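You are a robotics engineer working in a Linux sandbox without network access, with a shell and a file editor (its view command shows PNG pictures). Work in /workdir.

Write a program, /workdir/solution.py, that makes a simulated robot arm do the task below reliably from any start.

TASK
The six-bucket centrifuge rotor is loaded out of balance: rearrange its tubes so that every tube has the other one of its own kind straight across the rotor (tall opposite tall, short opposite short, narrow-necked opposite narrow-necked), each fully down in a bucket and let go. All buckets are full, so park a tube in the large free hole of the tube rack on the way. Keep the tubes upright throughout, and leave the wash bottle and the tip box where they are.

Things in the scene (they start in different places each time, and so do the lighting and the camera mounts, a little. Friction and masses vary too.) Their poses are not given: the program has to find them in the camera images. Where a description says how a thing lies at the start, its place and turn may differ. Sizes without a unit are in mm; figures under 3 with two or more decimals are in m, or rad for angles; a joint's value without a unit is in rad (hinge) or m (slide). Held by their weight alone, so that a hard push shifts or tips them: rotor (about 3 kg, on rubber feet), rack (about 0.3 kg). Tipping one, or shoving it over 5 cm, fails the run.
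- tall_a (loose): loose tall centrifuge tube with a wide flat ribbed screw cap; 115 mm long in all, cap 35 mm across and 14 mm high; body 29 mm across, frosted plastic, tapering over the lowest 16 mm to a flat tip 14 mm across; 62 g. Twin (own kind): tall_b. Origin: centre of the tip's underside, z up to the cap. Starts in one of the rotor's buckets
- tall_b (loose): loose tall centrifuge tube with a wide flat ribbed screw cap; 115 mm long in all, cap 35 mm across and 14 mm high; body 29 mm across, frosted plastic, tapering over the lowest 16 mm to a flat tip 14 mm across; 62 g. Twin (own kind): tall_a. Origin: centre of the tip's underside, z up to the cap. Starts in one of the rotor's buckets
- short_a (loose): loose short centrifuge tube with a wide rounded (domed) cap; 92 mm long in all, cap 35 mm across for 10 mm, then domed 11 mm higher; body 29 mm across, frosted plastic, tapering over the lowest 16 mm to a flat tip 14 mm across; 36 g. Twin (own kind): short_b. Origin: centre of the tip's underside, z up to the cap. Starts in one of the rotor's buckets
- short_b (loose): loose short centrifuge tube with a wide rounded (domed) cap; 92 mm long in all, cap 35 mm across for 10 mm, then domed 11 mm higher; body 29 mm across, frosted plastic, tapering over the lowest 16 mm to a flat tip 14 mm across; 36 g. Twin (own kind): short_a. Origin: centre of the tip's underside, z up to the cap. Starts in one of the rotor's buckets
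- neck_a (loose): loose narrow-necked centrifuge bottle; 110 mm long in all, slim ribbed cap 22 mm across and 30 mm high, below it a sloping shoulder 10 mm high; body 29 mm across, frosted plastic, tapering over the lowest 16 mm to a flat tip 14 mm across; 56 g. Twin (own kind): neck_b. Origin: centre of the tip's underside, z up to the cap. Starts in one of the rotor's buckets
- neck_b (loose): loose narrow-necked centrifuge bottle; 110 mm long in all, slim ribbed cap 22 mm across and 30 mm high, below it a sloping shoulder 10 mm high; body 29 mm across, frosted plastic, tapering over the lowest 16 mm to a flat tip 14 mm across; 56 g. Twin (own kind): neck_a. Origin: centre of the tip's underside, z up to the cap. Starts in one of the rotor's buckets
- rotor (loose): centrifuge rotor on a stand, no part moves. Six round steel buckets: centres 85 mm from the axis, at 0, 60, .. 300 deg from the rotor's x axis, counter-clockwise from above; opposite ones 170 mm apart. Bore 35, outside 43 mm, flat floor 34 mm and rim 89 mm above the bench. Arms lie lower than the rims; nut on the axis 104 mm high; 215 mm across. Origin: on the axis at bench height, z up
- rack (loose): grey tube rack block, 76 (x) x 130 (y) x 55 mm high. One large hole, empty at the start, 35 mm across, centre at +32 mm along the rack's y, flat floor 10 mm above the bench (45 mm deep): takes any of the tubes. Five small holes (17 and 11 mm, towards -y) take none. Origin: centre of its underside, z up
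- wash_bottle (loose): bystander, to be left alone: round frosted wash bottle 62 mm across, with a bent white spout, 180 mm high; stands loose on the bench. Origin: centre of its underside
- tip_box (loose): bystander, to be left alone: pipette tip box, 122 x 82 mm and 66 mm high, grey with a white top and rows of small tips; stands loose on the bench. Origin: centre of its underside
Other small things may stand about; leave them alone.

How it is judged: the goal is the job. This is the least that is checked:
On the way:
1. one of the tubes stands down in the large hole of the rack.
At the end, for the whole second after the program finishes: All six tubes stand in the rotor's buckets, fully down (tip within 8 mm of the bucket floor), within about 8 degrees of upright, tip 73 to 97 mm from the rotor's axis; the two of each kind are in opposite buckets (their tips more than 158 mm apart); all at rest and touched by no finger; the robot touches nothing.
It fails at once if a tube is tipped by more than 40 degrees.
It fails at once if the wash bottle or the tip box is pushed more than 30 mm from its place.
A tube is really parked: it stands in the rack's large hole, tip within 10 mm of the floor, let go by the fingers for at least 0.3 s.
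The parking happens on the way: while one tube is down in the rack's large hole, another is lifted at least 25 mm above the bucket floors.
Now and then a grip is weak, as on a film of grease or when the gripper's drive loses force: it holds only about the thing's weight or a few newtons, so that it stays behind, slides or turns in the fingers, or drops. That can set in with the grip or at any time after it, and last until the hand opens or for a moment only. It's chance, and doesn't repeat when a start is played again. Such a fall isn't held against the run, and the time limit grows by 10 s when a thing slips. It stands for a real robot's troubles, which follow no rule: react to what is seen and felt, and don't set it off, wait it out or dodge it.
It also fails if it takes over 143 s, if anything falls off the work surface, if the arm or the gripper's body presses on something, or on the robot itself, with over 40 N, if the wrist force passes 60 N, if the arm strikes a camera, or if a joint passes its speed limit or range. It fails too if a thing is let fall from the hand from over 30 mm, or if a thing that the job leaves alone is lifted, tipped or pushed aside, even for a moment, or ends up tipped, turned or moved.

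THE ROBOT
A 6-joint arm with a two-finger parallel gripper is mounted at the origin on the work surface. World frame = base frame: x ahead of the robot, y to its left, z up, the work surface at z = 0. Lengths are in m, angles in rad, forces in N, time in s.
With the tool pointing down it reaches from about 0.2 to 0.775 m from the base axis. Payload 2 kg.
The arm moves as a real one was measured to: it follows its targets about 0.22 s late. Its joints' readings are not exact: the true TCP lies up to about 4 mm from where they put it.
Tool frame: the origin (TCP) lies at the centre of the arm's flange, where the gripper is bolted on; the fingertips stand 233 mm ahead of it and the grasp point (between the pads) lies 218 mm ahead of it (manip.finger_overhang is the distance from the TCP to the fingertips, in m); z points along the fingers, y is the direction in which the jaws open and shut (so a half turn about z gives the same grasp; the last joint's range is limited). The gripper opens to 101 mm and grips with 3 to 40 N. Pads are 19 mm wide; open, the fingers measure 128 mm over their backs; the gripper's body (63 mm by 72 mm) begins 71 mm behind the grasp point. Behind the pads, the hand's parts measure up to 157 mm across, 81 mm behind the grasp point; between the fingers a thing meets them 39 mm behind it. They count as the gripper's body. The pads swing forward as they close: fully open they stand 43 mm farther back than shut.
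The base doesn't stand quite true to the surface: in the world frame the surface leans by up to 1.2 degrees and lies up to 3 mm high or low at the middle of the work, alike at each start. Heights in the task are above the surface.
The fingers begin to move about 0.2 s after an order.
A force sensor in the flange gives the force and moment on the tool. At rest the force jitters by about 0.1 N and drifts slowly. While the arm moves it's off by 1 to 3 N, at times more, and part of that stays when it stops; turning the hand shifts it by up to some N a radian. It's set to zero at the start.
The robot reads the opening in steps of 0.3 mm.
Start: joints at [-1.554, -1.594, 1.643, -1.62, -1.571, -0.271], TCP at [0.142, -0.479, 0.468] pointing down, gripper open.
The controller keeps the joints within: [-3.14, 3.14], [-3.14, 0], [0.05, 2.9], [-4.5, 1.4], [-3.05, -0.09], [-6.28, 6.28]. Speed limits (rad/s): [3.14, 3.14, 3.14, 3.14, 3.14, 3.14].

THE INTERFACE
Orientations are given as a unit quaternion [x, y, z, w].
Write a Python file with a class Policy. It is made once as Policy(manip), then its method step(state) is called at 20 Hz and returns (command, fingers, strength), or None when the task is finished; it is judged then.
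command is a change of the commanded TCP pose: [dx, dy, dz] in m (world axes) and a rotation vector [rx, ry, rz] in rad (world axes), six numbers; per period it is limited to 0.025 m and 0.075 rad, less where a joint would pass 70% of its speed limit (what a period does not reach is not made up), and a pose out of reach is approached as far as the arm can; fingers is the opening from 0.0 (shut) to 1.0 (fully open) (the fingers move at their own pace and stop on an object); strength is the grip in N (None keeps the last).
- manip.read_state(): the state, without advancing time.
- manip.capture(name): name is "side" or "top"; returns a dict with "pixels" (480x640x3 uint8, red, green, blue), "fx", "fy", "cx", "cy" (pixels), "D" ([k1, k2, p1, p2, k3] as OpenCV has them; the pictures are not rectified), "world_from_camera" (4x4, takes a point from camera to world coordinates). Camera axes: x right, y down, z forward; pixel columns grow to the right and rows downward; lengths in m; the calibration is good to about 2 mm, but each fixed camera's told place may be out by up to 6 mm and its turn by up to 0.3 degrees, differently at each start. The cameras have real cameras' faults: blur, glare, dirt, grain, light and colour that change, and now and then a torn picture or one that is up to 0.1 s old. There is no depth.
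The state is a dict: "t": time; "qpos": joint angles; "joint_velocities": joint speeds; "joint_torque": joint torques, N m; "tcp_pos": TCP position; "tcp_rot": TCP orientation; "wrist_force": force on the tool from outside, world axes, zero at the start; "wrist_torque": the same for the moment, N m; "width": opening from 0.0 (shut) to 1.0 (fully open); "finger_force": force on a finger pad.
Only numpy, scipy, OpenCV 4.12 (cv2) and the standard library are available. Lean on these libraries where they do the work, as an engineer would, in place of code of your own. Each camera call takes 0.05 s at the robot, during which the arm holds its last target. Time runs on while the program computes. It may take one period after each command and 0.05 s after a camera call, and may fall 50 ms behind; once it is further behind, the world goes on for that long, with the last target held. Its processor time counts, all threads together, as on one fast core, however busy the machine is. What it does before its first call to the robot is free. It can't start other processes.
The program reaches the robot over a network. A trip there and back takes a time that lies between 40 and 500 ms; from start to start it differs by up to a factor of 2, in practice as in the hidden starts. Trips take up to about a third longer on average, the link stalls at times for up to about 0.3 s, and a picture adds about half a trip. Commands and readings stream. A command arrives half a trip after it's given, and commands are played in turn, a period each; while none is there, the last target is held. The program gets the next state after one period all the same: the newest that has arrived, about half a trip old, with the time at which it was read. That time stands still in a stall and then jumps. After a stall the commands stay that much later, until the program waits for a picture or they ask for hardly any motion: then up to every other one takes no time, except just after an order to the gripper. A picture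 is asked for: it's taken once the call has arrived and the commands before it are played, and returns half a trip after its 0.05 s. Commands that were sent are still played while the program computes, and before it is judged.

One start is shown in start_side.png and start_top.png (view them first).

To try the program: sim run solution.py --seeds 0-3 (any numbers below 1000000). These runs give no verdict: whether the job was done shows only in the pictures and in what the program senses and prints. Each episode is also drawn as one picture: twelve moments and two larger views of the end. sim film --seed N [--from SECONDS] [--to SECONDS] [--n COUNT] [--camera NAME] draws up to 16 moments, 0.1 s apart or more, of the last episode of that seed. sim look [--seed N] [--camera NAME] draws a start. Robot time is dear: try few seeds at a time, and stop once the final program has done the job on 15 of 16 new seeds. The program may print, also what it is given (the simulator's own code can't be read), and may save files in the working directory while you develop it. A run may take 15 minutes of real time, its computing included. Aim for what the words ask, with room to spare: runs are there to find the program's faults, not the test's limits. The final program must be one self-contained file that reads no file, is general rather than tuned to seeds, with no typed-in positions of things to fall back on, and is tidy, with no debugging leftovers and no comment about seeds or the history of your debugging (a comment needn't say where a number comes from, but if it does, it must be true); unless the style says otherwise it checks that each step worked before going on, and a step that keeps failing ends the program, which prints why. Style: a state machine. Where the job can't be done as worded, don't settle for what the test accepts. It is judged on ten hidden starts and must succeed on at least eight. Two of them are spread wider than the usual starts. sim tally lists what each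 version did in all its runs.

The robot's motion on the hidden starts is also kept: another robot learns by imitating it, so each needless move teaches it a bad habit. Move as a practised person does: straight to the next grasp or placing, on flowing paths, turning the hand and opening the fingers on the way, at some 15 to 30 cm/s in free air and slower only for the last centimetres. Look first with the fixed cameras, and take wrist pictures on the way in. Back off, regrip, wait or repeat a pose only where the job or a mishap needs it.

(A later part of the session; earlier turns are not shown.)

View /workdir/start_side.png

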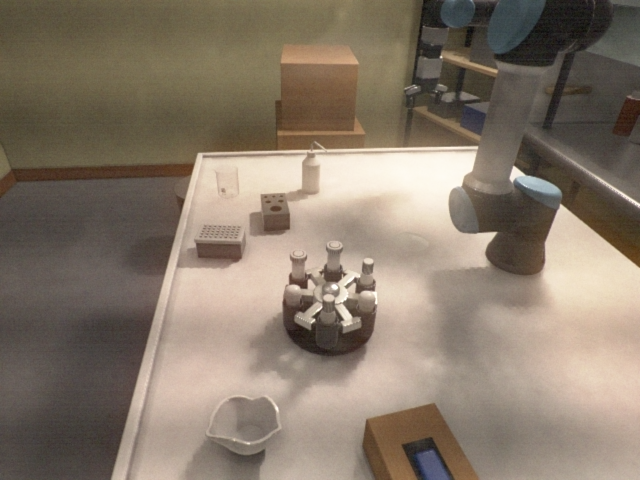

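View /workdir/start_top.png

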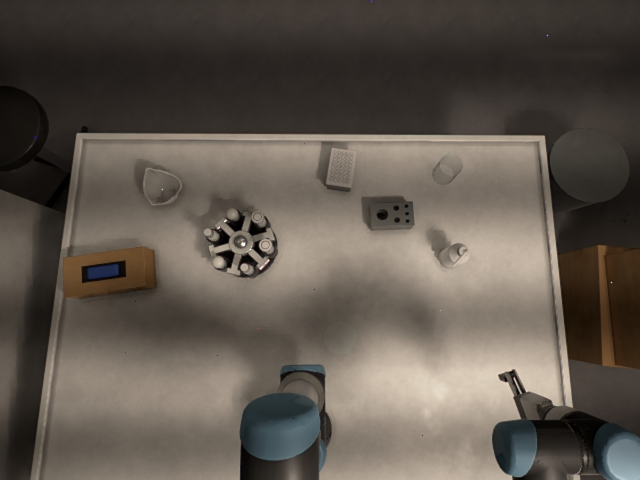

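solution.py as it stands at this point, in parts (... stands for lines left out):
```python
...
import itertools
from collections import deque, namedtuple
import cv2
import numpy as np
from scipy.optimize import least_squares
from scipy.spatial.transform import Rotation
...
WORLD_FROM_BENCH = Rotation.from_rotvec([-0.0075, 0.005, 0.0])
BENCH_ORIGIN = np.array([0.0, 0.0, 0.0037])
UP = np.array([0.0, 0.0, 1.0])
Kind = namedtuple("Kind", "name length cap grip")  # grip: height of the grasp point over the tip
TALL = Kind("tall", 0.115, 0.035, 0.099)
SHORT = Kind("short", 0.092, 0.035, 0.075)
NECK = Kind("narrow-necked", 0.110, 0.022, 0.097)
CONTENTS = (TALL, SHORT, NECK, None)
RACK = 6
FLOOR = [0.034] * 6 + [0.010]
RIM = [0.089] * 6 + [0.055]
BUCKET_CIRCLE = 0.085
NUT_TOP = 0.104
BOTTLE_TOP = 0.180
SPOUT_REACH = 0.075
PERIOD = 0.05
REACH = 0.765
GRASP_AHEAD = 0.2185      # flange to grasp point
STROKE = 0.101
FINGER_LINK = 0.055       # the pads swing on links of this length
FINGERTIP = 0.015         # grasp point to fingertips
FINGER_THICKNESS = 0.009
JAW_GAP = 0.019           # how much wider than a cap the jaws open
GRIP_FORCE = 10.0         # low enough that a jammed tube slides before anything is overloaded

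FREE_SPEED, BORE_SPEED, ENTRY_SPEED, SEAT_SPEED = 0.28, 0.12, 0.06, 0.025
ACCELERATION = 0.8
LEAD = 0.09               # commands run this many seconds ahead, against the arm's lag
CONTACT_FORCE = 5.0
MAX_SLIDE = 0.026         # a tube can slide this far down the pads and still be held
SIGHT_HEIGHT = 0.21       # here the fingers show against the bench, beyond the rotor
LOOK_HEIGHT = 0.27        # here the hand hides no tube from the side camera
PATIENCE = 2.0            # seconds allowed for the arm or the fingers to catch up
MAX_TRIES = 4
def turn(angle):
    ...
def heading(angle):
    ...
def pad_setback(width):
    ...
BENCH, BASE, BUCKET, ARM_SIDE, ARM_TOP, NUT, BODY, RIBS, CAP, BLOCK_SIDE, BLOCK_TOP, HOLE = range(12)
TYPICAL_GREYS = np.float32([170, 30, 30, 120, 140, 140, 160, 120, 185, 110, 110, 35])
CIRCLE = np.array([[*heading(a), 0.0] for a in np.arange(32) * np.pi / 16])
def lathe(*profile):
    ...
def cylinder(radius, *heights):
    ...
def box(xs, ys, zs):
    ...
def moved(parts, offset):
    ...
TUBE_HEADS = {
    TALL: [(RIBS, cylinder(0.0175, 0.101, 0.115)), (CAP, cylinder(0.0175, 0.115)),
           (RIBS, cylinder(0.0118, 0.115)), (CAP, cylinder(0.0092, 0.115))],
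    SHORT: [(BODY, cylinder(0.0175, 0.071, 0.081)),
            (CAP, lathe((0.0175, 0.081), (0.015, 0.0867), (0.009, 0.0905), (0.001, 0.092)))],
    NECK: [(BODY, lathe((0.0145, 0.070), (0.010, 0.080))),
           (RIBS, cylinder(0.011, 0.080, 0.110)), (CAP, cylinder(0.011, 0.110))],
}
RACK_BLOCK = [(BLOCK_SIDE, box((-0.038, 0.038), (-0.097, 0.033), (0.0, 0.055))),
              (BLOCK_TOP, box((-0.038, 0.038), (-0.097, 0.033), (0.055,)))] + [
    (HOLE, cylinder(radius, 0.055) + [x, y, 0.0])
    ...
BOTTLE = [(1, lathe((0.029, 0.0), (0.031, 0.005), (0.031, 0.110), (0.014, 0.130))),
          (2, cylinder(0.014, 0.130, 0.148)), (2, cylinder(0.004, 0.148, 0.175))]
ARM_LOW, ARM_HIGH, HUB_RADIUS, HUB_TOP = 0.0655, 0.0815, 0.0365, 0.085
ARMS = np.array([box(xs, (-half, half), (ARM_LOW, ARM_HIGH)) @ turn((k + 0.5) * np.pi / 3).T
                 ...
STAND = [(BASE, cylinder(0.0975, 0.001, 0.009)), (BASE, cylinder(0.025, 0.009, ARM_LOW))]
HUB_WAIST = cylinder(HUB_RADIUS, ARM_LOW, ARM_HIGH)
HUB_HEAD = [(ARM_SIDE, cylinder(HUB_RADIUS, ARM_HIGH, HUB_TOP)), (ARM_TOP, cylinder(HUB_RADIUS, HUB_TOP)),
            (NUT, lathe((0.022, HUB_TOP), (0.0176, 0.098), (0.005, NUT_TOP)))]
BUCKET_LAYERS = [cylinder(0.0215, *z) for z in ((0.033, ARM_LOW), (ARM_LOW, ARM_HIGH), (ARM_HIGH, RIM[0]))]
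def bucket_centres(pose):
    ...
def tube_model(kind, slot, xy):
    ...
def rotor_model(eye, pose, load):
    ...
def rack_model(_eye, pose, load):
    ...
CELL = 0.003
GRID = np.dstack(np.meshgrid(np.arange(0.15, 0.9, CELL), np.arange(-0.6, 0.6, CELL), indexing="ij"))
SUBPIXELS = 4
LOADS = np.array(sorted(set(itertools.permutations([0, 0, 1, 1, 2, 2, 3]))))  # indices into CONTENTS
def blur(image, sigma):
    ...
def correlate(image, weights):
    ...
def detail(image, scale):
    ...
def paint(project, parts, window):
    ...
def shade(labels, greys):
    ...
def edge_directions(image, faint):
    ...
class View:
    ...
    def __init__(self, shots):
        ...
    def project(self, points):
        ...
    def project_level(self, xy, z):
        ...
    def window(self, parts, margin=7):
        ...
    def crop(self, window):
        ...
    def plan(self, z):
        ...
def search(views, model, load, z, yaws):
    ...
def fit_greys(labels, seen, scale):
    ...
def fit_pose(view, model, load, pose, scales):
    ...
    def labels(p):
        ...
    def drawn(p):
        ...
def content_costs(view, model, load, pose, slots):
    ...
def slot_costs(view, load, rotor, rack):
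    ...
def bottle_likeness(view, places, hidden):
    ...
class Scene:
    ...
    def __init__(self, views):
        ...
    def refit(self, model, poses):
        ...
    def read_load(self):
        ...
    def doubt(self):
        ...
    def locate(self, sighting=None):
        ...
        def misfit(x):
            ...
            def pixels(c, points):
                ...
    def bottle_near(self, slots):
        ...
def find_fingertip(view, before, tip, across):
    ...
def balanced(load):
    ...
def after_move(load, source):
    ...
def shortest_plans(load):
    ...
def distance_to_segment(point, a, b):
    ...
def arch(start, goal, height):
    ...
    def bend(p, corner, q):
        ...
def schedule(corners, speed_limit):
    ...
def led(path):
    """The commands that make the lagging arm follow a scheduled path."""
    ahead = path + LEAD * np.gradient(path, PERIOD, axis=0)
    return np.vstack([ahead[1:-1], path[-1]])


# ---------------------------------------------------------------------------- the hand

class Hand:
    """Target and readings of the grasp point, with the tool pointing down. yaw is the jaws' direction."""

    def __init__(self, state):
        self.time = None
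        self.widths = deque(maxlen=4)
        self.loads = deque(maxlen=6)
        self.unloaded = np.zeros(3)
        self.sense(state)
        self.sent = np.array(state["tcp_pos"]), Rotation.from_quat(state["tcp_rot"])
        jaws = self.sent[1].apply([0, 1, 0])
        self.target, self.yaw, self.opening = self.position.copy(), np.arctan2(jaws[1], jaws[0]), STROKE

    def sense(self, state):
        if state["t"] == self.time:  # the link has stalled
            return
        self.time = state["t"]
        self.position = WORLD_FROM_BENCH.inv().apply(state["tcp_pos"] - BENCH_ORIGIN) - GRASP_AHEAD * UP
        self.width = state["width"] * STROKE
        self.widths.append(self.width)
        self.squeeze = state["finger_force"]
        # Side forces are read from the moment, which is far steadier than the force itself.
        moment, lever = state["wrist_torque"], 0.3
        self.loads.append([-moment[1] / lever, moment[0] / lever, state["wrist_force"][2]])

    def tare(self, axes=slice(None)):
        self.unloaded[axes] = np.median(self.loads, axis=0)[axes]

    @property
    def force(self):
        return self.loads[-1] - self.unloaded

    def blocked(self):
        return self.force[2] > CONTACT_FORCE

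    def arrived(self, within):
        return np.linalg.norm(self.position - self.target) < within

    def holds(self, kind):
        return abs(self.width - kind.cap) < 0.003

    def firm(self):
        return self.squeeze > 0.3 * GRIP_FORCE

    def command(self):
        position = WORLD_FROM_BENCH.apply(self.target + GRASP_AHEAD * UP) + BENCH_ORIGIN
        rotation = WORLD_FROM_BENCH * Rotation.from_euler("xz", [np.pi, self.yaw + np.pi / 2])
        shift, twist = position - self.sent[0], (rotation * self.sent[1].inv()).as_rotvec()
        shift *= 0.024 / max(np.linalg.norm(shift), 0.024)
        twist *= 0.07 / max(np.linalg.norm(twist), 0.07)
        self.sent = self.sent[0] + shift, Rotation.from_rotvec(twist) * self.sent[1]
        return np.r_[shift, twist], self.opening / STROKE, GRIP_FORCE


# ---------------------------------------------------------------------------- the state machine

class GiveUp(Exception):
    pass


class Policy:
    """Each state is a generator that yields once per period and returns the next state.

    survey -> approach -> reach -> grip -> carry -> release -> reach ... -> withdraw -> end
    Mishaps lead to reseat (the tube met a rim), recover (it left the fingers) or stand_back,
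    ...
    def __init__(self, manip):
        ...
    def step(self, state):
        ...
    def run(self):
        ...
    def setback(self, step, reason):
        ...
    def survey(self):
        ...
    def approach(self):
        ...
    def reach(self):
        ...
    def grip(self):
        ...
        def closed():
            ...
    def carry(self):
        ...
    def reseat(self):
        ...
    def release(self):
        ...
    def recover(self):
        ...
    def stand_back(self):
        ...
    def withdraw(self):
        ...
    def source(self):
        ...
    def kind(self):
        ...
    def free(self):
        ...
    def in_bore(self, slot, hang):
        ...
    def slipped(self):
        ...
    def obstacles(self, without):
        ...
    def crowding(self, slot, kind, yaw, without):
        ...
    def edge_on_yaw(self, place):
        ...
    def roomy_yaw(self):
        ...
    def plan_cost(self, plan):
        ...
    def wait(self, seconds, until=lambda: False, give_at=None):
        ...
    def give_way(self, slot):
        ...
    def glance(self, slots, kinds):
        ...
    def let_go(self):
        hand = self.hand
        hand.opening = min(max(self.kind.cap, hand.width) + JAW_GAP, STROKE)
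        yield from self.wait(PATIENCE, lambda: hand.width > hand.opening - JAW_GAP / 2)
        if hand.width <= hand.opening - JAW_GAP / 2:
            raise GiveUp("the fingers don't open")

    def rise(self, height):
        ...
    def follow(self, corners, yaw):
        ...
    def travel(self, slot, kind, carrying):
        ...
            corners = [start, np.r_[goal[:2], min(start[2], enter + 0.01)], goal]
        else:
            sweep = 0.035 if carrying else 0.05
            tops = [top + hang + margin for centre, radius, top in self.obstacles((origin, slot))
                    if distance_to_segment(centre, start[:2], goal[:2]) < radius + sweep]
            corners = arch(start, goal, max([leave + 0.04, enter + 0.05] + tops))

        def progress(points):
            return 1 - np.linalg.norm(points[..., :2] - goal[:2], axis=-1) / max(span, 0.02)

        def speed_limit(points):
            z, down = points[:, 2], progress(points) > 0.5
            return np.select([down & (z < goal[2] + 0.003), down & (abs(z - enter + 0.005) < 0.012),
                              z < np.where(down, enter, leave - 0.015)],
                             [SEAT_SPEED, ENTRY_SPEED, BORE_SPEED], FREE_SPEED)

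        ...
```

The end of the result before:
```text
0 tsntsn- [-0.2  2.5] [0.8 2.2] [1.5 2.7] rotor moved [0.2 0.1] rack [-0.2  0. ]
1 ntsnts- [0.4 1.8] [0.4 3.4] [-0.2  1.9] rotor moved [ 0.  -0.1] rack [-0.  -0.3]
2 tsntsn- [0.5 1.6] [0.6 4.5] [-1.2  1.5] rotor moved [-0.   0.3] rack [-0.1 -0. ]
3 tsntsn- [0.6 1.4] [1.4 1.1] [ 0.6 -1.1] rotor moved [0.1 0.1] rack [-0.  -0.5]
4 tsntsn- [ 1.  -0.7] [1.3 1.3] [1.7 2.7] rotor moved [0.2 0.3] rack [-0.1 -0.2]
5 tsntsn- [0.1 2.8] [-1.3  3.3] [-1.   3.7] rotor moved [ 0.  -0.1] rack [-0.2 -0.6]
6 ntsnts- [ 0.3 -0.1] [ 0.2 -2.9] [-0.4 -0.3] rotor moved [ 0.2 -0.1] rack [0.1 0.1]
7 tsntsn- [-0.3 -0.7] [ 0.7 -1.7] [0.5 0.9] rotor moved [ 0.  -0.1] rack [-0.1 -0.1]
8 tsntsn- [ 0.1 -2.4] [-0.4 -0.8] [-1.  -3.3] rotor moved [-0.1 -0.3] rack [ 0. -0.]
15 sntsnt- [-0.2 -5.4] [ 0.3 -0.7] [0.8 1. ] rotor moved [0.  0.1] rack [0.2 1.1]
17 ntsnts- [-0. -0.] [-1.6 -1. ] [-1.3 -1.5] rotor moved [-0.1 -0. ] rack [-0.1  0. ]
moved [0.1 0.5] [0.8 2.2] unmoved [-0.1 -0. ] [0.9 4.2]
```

```bash
cd /workdir; python3 - <<'E'
s=open('solution.py').read()
def rep(a,b):
    global s
    assert s.count(a)==1,a
    s=s.replace(a,b)
rep('''        hand.opening = min(max(self.kind.cap, hand.width) + JAW_GAP, STROKE)
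''','''        if hand.opening == 0.0:
            hand.opening = min(max(self.kind.cap, hand.width) + JAW_GAP, STROKE)
''')
rep('''        def progress(points):''','''        way = span + max(start[2] - enter, 0.02)
        cruise = min(FREE_SPEED, way * TURN_SPEED / max(abs(yaw - start_yaw), 1e-3))

        def progress(points):''')
rep("[SEAT_SPEED, ENTRY_SPEED, BORE_SPEED], FREE_SPEED)","[SEAT_SPEED, ENTRY_SPEED, BORE_SPEED], cruise)")
rep("ACCELERATION = 0.8\n","TURN_SPEED = 1.1\nACCELERATION = 0.8\n")
rep("recover (it left the fingers)","recover (it slipped)")
open('solution.py','w').write(s)
E
python3 -c "
from solution import *
print(shortest_plans([TALL,SHORT,SHORT,TALL,NECK,NECK,None]))"; awk 'length>120' solution.py; sed -n '/^class Hand/,$p' solution.py; sim run solution.py --seeds 100-107 | sed 's/(forces smoothed[^)]*)//'
```

```text
[[1, 5, 6], [2, 4, 6], [4, 2, 6], [5, 1, 6]]
class Hand:
    """Target and readings of the grasp point, with the tool pointing down. yaw is the jaws' direction."""

    def __init__(self, state):
        self.time = None
        self.widths = deque(maxlen=4)
        self.loads = deque(maxlen=6)
        self.unloaded = np.zeros(3)
        self.sense(state)
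        self.sent = np.array(state["tcp_pos"]), Rotation.from_quat(state["tcp_rot"])
        jaws = self.sent[1].apply([0, 1, 0])
        self.target, self.yaw, self.opening = self.position.copy(), np.arctan2(jaws[1], jaws[0]), STROKE

    def sense(self, state):
        if state["t"] == self.time:  # the link has stalled
            return
        self.time = state["t"]
        self.position = WORLD_FROM_BENCH.inv().apply(state["tcp_pos"] - BENCH_ORIGIN) - GRASP_AHEAD * UP
        self.width = state["width"] * STROKE
        self.widths.append(self.width)
        self.squeeze = state["finger_force"]
        # Side forces are read from the moment, which is far steadier than the force itself.
        moment, lever = state["wrist_torque"], 0.3
        self.loads.append([-moment[1] / lever, moment[0] / lever, state["wrist_force"][2]])

    def tare(self, axes=slice(None)):
        self.unloaded[axes] = np.median(self.loads, axis=0)[axes]

    @property
    def force(self):
        return self.loads[-1] - self.unloaded

    def blocked(self):
        return self.force[2] > CONTACT_FORCE

    def arrived(self, within):
        return np.linalg.norm(self.position - self.target) < within

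    def holds(self, kind):
        return abs(self.width - kind.cap) < 0.003

    def firm(self):
        return self.squeeze > 0.3 * GRIP_FORCE

    def command(self):
        position = WORLD_FROM_BENCH.apply(self.target + GRASP_AHEAD * UP) + BENCH_ORIGIN
        rotation = WORLD_FROM_BENCH * Rotation.from_euler("xz", [np.pi, self.yaw + np.pi / 2])
        shift, twist = position - self.sent[0], (rotation * self.sent[1].inv()).as_rotvec()
        shift *= 0.024 / max(np.linalg.norm(shift), 0.024)
        twist *= 0.07 / max(np.linalg.norm(twist), 0.07)
        self.sent = self.sent[0] + shift, Rotation.from_rotvec(twist) * self.sent[1]
        return np.r_[shift, twist], self.opening / STROKE, GRIP_FORCE


# ---------------------------------------------------------------------------- the state machine

class GiveUp(Exception):
    pass


class Policy:
    """Each state is a generator that yields once per period and returns the next state.

    survey -> approach -> reach -> grip -> carry -> release -> reach ... -> withdraw -> end
    Mishaps lead to reseat (the tube met a rim), recover (it slipped) or stand_back,
    which clears the view for a new survey.
    """

    def __init__(self, manip):
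        self.manip = manip
        self.hand = None
        self.home = None
        self.scene = None
        self.sighting = None
        self.slots = None         # (x, y) of the seven slots
        self.load = None          # what each slot holds; a tube in the hand counts to its source
        self.bottle = None
        self.plan = []            # slots still to pick from
        self.sight_yaw = 0.0
        self.failures = {}
        self.machine = self.run()

    def step(self, state):
        if self.hand is None:
            self.hand = Hand(state)
            self.home = self.hand.target.copy()
        self.hand.sense(state)
        try:
            next(self.machine)
        except StopIteration:
            return None
        return self.hand.command()

    def run(self):
        state = self.survey
        try:
            while state:
                state = yield from state()
            print("Done: the rotor is balanced.")
        except GiveUp as reason:
            print(f"Giving up: {reason}.")

    def setback(self, step, reason):
        """Count a failure of a step, and end the program when it keeps failing."""
        self.failures[step] = self.failures.get(step, 0) + 1
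        if self.failures[step] >= MAX_TRIES:
            raise GiveUp(f"{step} failed {MAX_TRIES} times; {reason}")
        print(f"{step}: {reason}; trying again.")

    # ---- states

    def survey(self):
        """Find the rotor, the rack and the tubes, and choose the moves."""
        self.scene = Scene([View([self.manip.capture(name) for _ in range(2)]) for name in ("top", "side")])
        if self.scene.doubt():
            self.setback("survey", self.scene.doubt())
            yield from self.wait(0.3)
            return self.survey
        self.load = self.scene.load
        if balanced(self.load):
            return None
        self.slots = self.scene.locate(self.sighting)
        self.bottle = self.scene.bottle_near(self.slots)
        self.plan = min(shortest_plans(self.load), key=self.plan_cost)
        return self.approach if self.sighting is None else self.reach

    def approach(self):
        """Come over the first tube edge-on to the side camera, and see where the hand really is."""
        hand, side = self.hand, self.scene.views[1]
        over = self.slots[self.source]
        self.sight_yaw = self.edge_on_yaw(over)
        hand.opening = self.kind.cap + JAW_GAP
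        yield from self.follow(arch(hand.target, np.r_[over, SIGHT_HEIGHT], self.home[2]), self.sight_yaw)
        yield from self.wait(PATIENCE, lambda: hand.arrived(0.002))
        near = np.r_[heading(hand.yaw) * np.sign(heading(hand.yaw) @ (side.eye[:2] - over)), 0.0]
        tip = (hand.target + near * (hand.width / 2 + FINGER_THICKNESS)
               - (FINGERTIP - pad_setback(hand.width)) * UP)
        for _ in range(2):
            pixel = find_fingertip(View([self.manip.capture("side")]), side, tip, np.cross(near, UP))
            if pixel is not None:
                self.sighting = tip, pixel
                self.slots = self.scene.locate(self.sighting)
                break
        else:
            print("approach: the fingers don't show clearly; going by the cameras' calibration and by feel.")
        return self.reach

    def reach(self):
        """Bring the open fingers down around the next tube's cap."""
        hand = self.hand
        yield from self.travel(self.source, self.kind, carrying=False)
        yield from self.wait(PATIENCE, lambda: hand.blocked() or hand.arrived(0.008))
        if hand.blocked():
            yield from self.rise(0.02)
            self.setback("reach", "the fingers met something on the way down")
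            self.sighting = None
            return self.stand_back
        if not hand.arrived(0.02):
            raise GiveUp("the arm can't reach the tube")
        return self.grip

    def grip(self):
        """Close on the cap, and check by its width that it is the expected one."""
        hand = self.hand
        hand.opening = 0.0
        yield from self.wait(0.2)
        hand.tare()

        def closed():
            stopped = np.ptp(hand.widths) < 0.0005 and hand.width < self.kind.cap + JAW_GAP / 2
            return stopped or (hand.holds(self.kind) and hand.firm())

        yield from self.wait(PATIENCE, closed, give_at=self.source)
        if hand.holds(self.kind):
            return self.carry
        reason = f"the jaws stopped at {hand.width * 1000:.0f} mm, not on a {self.kind.name} tube's cap"
        yield from self.let_go()
        self.setback("grip", reason)
        self.sighting = None
        return self.stand_back

    def carry(self):
        """Lift the tube out, take it over and lower it into the free slot."""
        hand = self.hand
        yield from self.travel(self.free, self.kind, carrying=True)
        yield from self.wait(PATIENCE, lambda: hand.blocked() or hand.arrived(0.003) or self.slipped(),
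                             give_at=self.free)
        if self.slipped():
            return self.recover
        if hand.blocked():
            hand.target[2] = hand.position[2] + 0.001
        if hand.position[2] - self.kind.grip - FLOOR[self.free] > MAX_SLIDE:
            return self.reseat
        return self.release

    def reseat(self):
        """The tube stopped high up: ease off, and aim where the rim pushes it, or else to either side."""
        hand = self.hand
        push = hand.force[:2]
        yield from self.rise(0.015)
        self.setback("insertion", "the tube stopped at the mouth of the hole")
        if np.linalg.norm(push) > 1.0:
            self.slots[self.free] += 0.003 * push / np.linalg.norm(push)
        else:
            tries = self.failures["insertion"]
            self.slots[self.free] += 0.008 * tries * (-1) ** tries * heading(hand.yaw + np.pi / 2)
        return self.carry

    def release(self):
        """Let the seated tube go."""
        yield from self.let_go()
        self.load = after_move(self.load, self.plan.pop(0))
        for step in ("reach", "grip", "carry", "insertion"):
            self.failures.pop(step, None)
        return self.reach if self.plan else self.withdraw

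    def recover(self):
        """The tube slipped: stop, and go on from whichever slot it slid into."""
        hand = self.hand
        ends = self.source, self.free
        found = [slot for slot in ends if self.in_bore(slot, self.kind.grip + MAX_SLIDE)]
        hand.target[2] = hand.position[2] + 0.01
        yield from self.let_go()
        self.setback("carry", "the tube slipped in the fingers")
        if not found:
            found = yield from self.glance(ends, [self.kind] * 2)
        if found == [self.source]:
            return self.reach
        return self.release if found == [self.free] else self.stand_back

    def stand_back(self):
        """Take the arm out of both cameras' way."""
        yield from self.follow(arch(self.hand.target, self.home, self.home[2]), self.hand.yaw)
        return self.survey

    def withdraw(self):
        """Lift clear, and check in the side camera that the buckets hold what they should."""
        confirmed = yield from self.glance(range(6), self.load)
        if len(confirmed) == 6:
            return None
        self.setback("final check", "the rotor doesn't look balanced")
        return self.stand_back

    # ---- the job at hand

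    @property
    def source(self):
        return self.plan[0]

    @property
    def kind(self):
        return self.load[self.source]

    @property
    def free(self):
        return self.load.index(None)

    def in_bore(self, slot, hang):
        """Whether a point that hangs this far below the grasp point is in the slot."""
        position = self.hand.position
        return position[2] - hang < RIM[slot] and np.linalg.norm(position[:2] - self.slots[slot]) < 0.012

    def slipped(self):
        """Whether the tube has left the fingers, or they go slack on it just as the lift begins."""
        lift = self.hand.position[2] - self.kind.grip - FLOOR[self.source]
        lifting_off = lift < 0.01 and self.in_bore(self.source, self.kind.grip)
        return not self.hand.holds(self.kind) or (lifting_off and not self.hand.firm())

    def obstacles(self, without):
        """(centre, radius, top) of what stands up from the bench, less the tubes in some slots."""
        centre = self.slots[:6].mean(0)
        found = [(centre, 0.107, RIM[0]), (centre, 0.022, NUT_TOP)]
        found += [(self.slots[slot], kind.cap / 2, FLOOR[slot] + kind.length)
                  for slot, kind in enumerate(self.load) if kind and slot not in without]
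        if self.bottle is not None:
            found.append((self.bottle, SPOUT_REACH, BOTTLE_TOP))
        return found

    def crowding(self, slot, kind, yaw, without):
        """By how much the open hand, at a tube in this slot, lacks room to its neighbours."""
        lack = 0.0
        for centre, radius, top in self.obstacles(without):
            above = top - FLOOR[slot] - kind.grip
            if above > -FINGERTIP:
                span = heading(yaw) * (0.042 if above > 0.025 else 0.027)
                room = distance_to_segment(centre, self.slots[slot] - span, self.slots[slot] + span)
                lack = max(lack, radius + 0.022 - room)
        return lack

    def edge_on_yaw(self, place):
        """The jaw direction, nearest the present one, that lies along the side camera's line of sight."""
        x, y = self.scene.views[1].eye[:2] - place
        return self.hand.yaw + (np.arctan2(y, x) - self.hand.yaw + np.pi / 2) % np.pi - np.pi / 2

    def roomy_yaw(self):
        """The jaw direction for this move: turned no more than the room at both its ends asks for."""
        ends = self.source, self.free
        return min(self.hand.yaw + np.radians(np.arange(-90, 91, 15)),
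                   key=lambda yaw: sum(self.crowding(slot, self.kind, yaw, ends) for slot in ends)
                   + 0.004 * abs(yaw - self.hand.yaw) + 0.001 * abs(yaw - self.sight_yaw))

    def plan_cost(self, plan):
        """Length of the hand's way, plus penalties for cramped and far-off slots."""
        load, at, cost = self.load, self.hand.target[:2], 0.0
        yaw = self.edge_on_yaw(self.slots[plan[0]])
        for source in plan:
            ends = source, load.index(None)
            for slot in ends:
                cost += np.linalg.norm(self.slots[slot] - at) + 20 * self.crowding(slot, load[source], yaw, ends)
                at = self.slots[slot]
                cost += 100 * max(0.0, np.linalg.norm(at) - REACH)
            load = after_move(load, source)
        return cost

    # ---- motions

    def wait(self, seconds, until=lambda: False, give_at=None):
        for _ in range(round(seconds / PERIOD)):
            if until():
                return
            if give_at is not None and self.in_bore(give_at, self.kind.grip):
                self.hand.target[:2] += self.give_way(give_at)
            yield

    def give_way(self, slot):
        """Move the slot's reckoned place with the side force on the tube in it; returns the shift."""
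        push = self.hand.force[:2]
        size = np.linalg.norm(push)
        shift = push / max(size, 1e-6) * np.clip(0.003 * (size - 0.4), 0.0, 0.008) * PERIOD
        if slot != RACK:
            self.slots[:RACK] += shift
        if slot == RACK or self.free == RACK:
            self.slots[RACK] += shift
        return shift

    def glance(self, slots, kinds):
        """Lift clear, and return those of the slots in which the side camera shows the given kinds."""
        yield from self.rise(max(0.0, LOOK_HEIGHT - self.hand.target[2]))
        yield from self.wait(PATIENCE, lambda: self.hand.arrived(0.015))
        view = View([self.manip.capture("side")])
        rotor, _ = fit_pose(view, rotor_model, self.load, self.scene.rotor[1], (0.7,))
        costs = slot_costs(view, self.load, rotor, self.scene.rack[1])
        return [slot for slot, kind in zip(slots, kinds) if costs[slot, CONTENTS.index(kind)] < 0.015]

    def let_go(self):
        hand = self.hand
        if hand.opening == 0.0:
            hand.opening = min(max(self.kind.cap, hand.width) + JAW_GAP, STROKE)
        yield from self.wait(PATIENCE, lambda: hand.width > hand.opening - JAW_GAP / 2)
        if hand.width <= hand.opening - JAW_GAP / 2:
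            raise GiveUp("the fingers don't open")

    def rise(self, height):
        start = np.r_[self.hand.target[:2], max(self.hand.target[2], self.hand.position[2])]
        yield from self.follow([start, start + height * UP], self.hand.yaw)

    def follow(self, corners, yaw):
        """Move through free air, turning the hand on the way."""
        hand = self.hand
        path = led(schedule(corners, lambda points: FREE_SPEED))
        for point, angle in zip(path, np.linspace(hand.yaw, yaw, len(path) + 1)[1:]):
            hand.target, hand.yaw = point, angle
            yield

    def travel(self, slot, kind, carrying):
        """One flowing move out of where the hand is, over what is between, and down to a tube's seat.

        Ends early if the descent is blocked or a carried tube is lost.
        """
        hand = self.hand
        start, start_yaw, planned = hand.target.copy(), hand.yaw, self.slots.copy()
        origin = np.argmin(np.linalg.norm(planned - start[:2], axis=1))
        goal = np.r_[planned[slot], FLOOR[slot] + kind.grip + (0.001 if carrying else 0.0)]
        span = np.linalg.norm((goal - start)[:2])

        # Heights of the grasp point at which what hangs below it leaves the origin and enters the slot.
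        if carrying:
            hang, margin, yaw = kind.grip, MAX_SLIDE + 0.004, hand.yaw
            leave, enter = RIM[origin] + hang, RIM[slot] + hang
        else:
            hang, margin, yaw = FINGERTIP, 0.015, self.roomy_yaw()
            leave, enter = (FLOOR[s] + (self.load[s] or kind).length + hang - pad_setback(kind.cap + JAW_GAP)
                            for s in (origin, slot))
        if span < 0.02:
            corners = [start, np.r_[goal[:2], min(start[2], enter + 0.01)], goal]
        else:
            sweep = 0.035 if carrying else 0.05
            tops = [top + hang + margin for centre, radius, top in self.obstacles((origin, slot))
                    if distance_to_segment(centre, start[:2], goal[:2]) < radius + sweep]
            corners = arch(start, goal, max([leave + 0.04, enter + 0.05] + tops))

        way = span + max(start[2] - enter, 0.02)
        cruise = min(FREE_SPEED, way * TURN_SPEED / max(abs(yaw - start_yaw), 1e-3))

        def progress(points):
            return 1 - np.linalg.norm(points[..., :2] - goal[:2], axis=-1) / max(span, 0.02)

        def speed_limit(points):
            z, down = points[:, 2], progress(points) > 0.5
            return np.select([down & (z < goal[2] + 0.003), down & (abs(z - enter + 0.005) < 0.012),
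                              z < np.where(down, enter, leave - 0.015)],
                             [SEAT_SPEED, ENTRY_SPEED, BORE_SPEED], cruise)

        path = led(schedule(corners, speed_limit))
        aloft = path[:, 2] > np.where(progress(path) > 0.5, enter + 0.005, leave)
        turned = np.cumsum(aloft) / max(aloft.sum(), 1)
        for point, share, clear, twist in zip(path, np.clip(progress(path), 0, 1), aloft, turned):
            if carrying and self.slipped():
                return
            if share > 0.5 and hand.position[2] > enter + (MAX_SLIDE if carrying else 0.005):
                hand.tare(axes=2)
            elif progress(hand.position) > 0.5 and hand.blocked():
                return
            for end in {origin, slot} if carrying else ():
                if self.in_bore(end, hang + (MAX_SLIDE if end == slot else 0.0)):
                    self.give_way(end)
            if clear and not carrying:
                hand.opening = kind.cap + JAW_GAP
            shifts = self.slots - planned
            hand.target = point + np.r_[(1 - share) * shifts[origin] + share * shifts[slot], 0.0]
            hand.yaw = start_yaw + twist * (yaw - start_yaw)
            yield
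seed 100: ran (29.41 s, 1.54 s of it while the program computed)
  peaks : {'wrist_N': 2.37, 'joint_speed': 0.26}
  printed:
    Done: the rotor is balanced.
seed 101: ran (29.48 s, 0.96 s of it while the program computed)
  peaks : {'wrist_N': 23.11, 'joint_speed': 0.28}
  printed:
    carry: the tube slipped in the fingers; trying again.
    Done: the rotor is balanced.
seed 102: ran (30.09 s, 1.67 s of it while the program computed)
  peaks : {'wrist_N': 2.59, 'joint_speed': 0.22}
  printed:
    Done: the rotor is balanced.
seed 103: ran (30.01 s, 1.07 s of it while the program computed)
  peaks : {'wrist_N': 8.73, 'joint_speed': 0.24}
  printed:
    carry: the tube slipped in the fingers; trying again.
    Done: the rotor is balanced.
seed 104: ran (27.45 s, 1.14 s of it while the program computed)
  peaks : {'wrist_N': 2.55, 'joint_speed': 0.23}
  printed:
    Done: the rotor is balanced.
seed 105: ran (29.5 s, 1.57 s of it while the program computed)
  peaks : {'wrist_N': 2.88, 'joint_speed': 0.21}
  printed:
    Done: the rotor is balanced.
seed 106: ran (27.14 s, 1.59 s of it while the program computed)
  peaks : {'wrist_N': 2.03, 'joint_speed': 0.25}
  printed:
    Done: the rotor is balanced.
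seed 107: ran (28.3 s, 1.03 s of it while the program computed)
  peaks : {'wrist_N': 1.79, 'joint_speed': 0.22}
  printed:
    Done: the rotor is balanced.
seed 100 drawn, picture: /workdir/pics/film_46_100.png
seed 101 drawn, picture: /workdir/pics/film_46_101.png
seed 102 drawn, picture: /workdir/pics/film_46_102.png
seed 103 drawn, picture: /workdir/pics/film_46_103.png
seed 104 drawn, picture: /workdir/pics/film_46_104.png
seed 105 drawn, picture: /workdir/pics/film_46_105.png
seed 106 drawn, picture: /workdir/pics/film_46_106.png
seed 107 drawn, picture: /workdir/pics/film_46_107.png
8 run
```

```bash
cd /workdir; sim run solution.py --seeds 108-115 | sed 's/(forces smoothed[^)]*)//' | grep -v -e drawn -e printed:; python3 - <<'E'
import cv2,glob,numpy as np
T=[]
for s in range(100,116):
    im=cv2.imread(sorted(glob.glob(f'pics/film_*_{s}.png'))[-1])[775:1035,760:1010]
    im=cv2.resize(im,None,fx=2,fy=2,interpolation=cv2.INTER_CUBIC); im=cv2.convertScaleAbs(im,alpha=215/np.percentile(im,90)); cv2.putText(im,str(s),(5,510),0,.8,(0,0,255),2); T.append(im)
for n,k in (('a',0),('b',8)): cv2.imwrite(f'pics/{n}.jpg',np.vstack([np.hstack(T[k:k+4]),np.hstack(T[k+4:k+8])]))
E
sim tally | tail -8
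```

View /workdir/pics/a.jpg

View /workdir/pics/b.jpg

```text
seed 108: ran (28.27 s, 1.65 s of it while the program computed)
  peaks : {'wrist_N': 18.43, 'joint_speed': 0.21}
    Done: the rotor is balanced.
seed 109: ran (32.74 s, 1.57 s of it while the program computed)
  peaks : {'wrist_N': 2.02, 'joint_speed': 0.26}
    Done: the rotor is balanced.
seed 110: ran (6.2 s, 1.88 s of it while the program computed)
  peaks : {'wrist_N': 0.04, 'joint_speed': 0.01}
    survey: the rotor is not seen clearly; trying again.
    survey: the rotor is not seen clearly; trying again.
    survey: the rotor is not seen clearly; trying again.
    Giving up: survey failed 4 times; the rotor is not seen clearly.
seed 111: ran (31.07 s, 1.63 s of it while the program computed)
  peaks : {'wrist_N': 2.24, 'joint_speed': 0.24}
    Done: the rotor is balanced.
seed 112: ran (29.82 s, 1.29 s of it while the program computed)
  peaks : {'wrist_N': 1.96, 'joint_speed': 0.27}
    carry: the tube slipped in the fingers; trying again.
    Done: the rotor is balanced.
seed 113: ran (29.97 s, 0.85 s of it while the program computed)
  peaks : {'wrist_N': 2.04, 'joint_speed': 0.23}
    Done: the rotor is balanced.
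seed 114: ran (33.98 s, 1.21 s of it while the program computed)
  peaks : {'wrist_N': 12.48, 'joint_speed': 0.43}
    Done: the rotor is balanced.
seed 115: ran (27.96 s, 0.81 s of it while the program computed)
  peaks : {'wrist_N': 2.45, 'joint_speed': 0.26}
    Done: the rotor is balanced.
8 run
version 2, dev/grab.py: 20 runs, on seeds 4-23; peak wrist force 0 N, highest fall 0 mm, largest shift of a thing to be left alone 0 mm
version 3, dev/exp1.py: 1 runs, on seeds 16; peak wrist force 49 N, highest fall 0 mm, largest shift of a thing to be left alone 0 mm
version 4, dev/dbg.py: 3 runs, on seeds 0-2; peak wrist force 25 N, highest fall 0 mm, largest shift of a thing to be left alone 0 mm
version 5, dev/dbg.py: 6 runs, on seeds 3-8; peak wrist force 18 N, highest fall 0 mm, largest shift of a thing to be left alone 0 mm
version 6, dev/dbg.py: 2 runs, on seeds 15,17; peak wrist force 2 N, highest fall 0 mm, largest shift of a thing to be left alone 0 mm
version 7, dev/dbg.py: 1 runs, on seeds 9; peak wrist force 24 N, highest fall 1 mm, largest shift of a thing to be left alone 0 mm
version 8, dev/dbg.py: 1 runs, on seeds 10; peak wrist force 21 N, highest fall 53 mm, largest shift of a thing to be left alone 0 mm
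version 9, solution.py as it stands: 16 runs, on seeds 100-115; peak wrist force 23 N, highest fall 0 mm, largest shift of a thing to be left alone 0 mm
```

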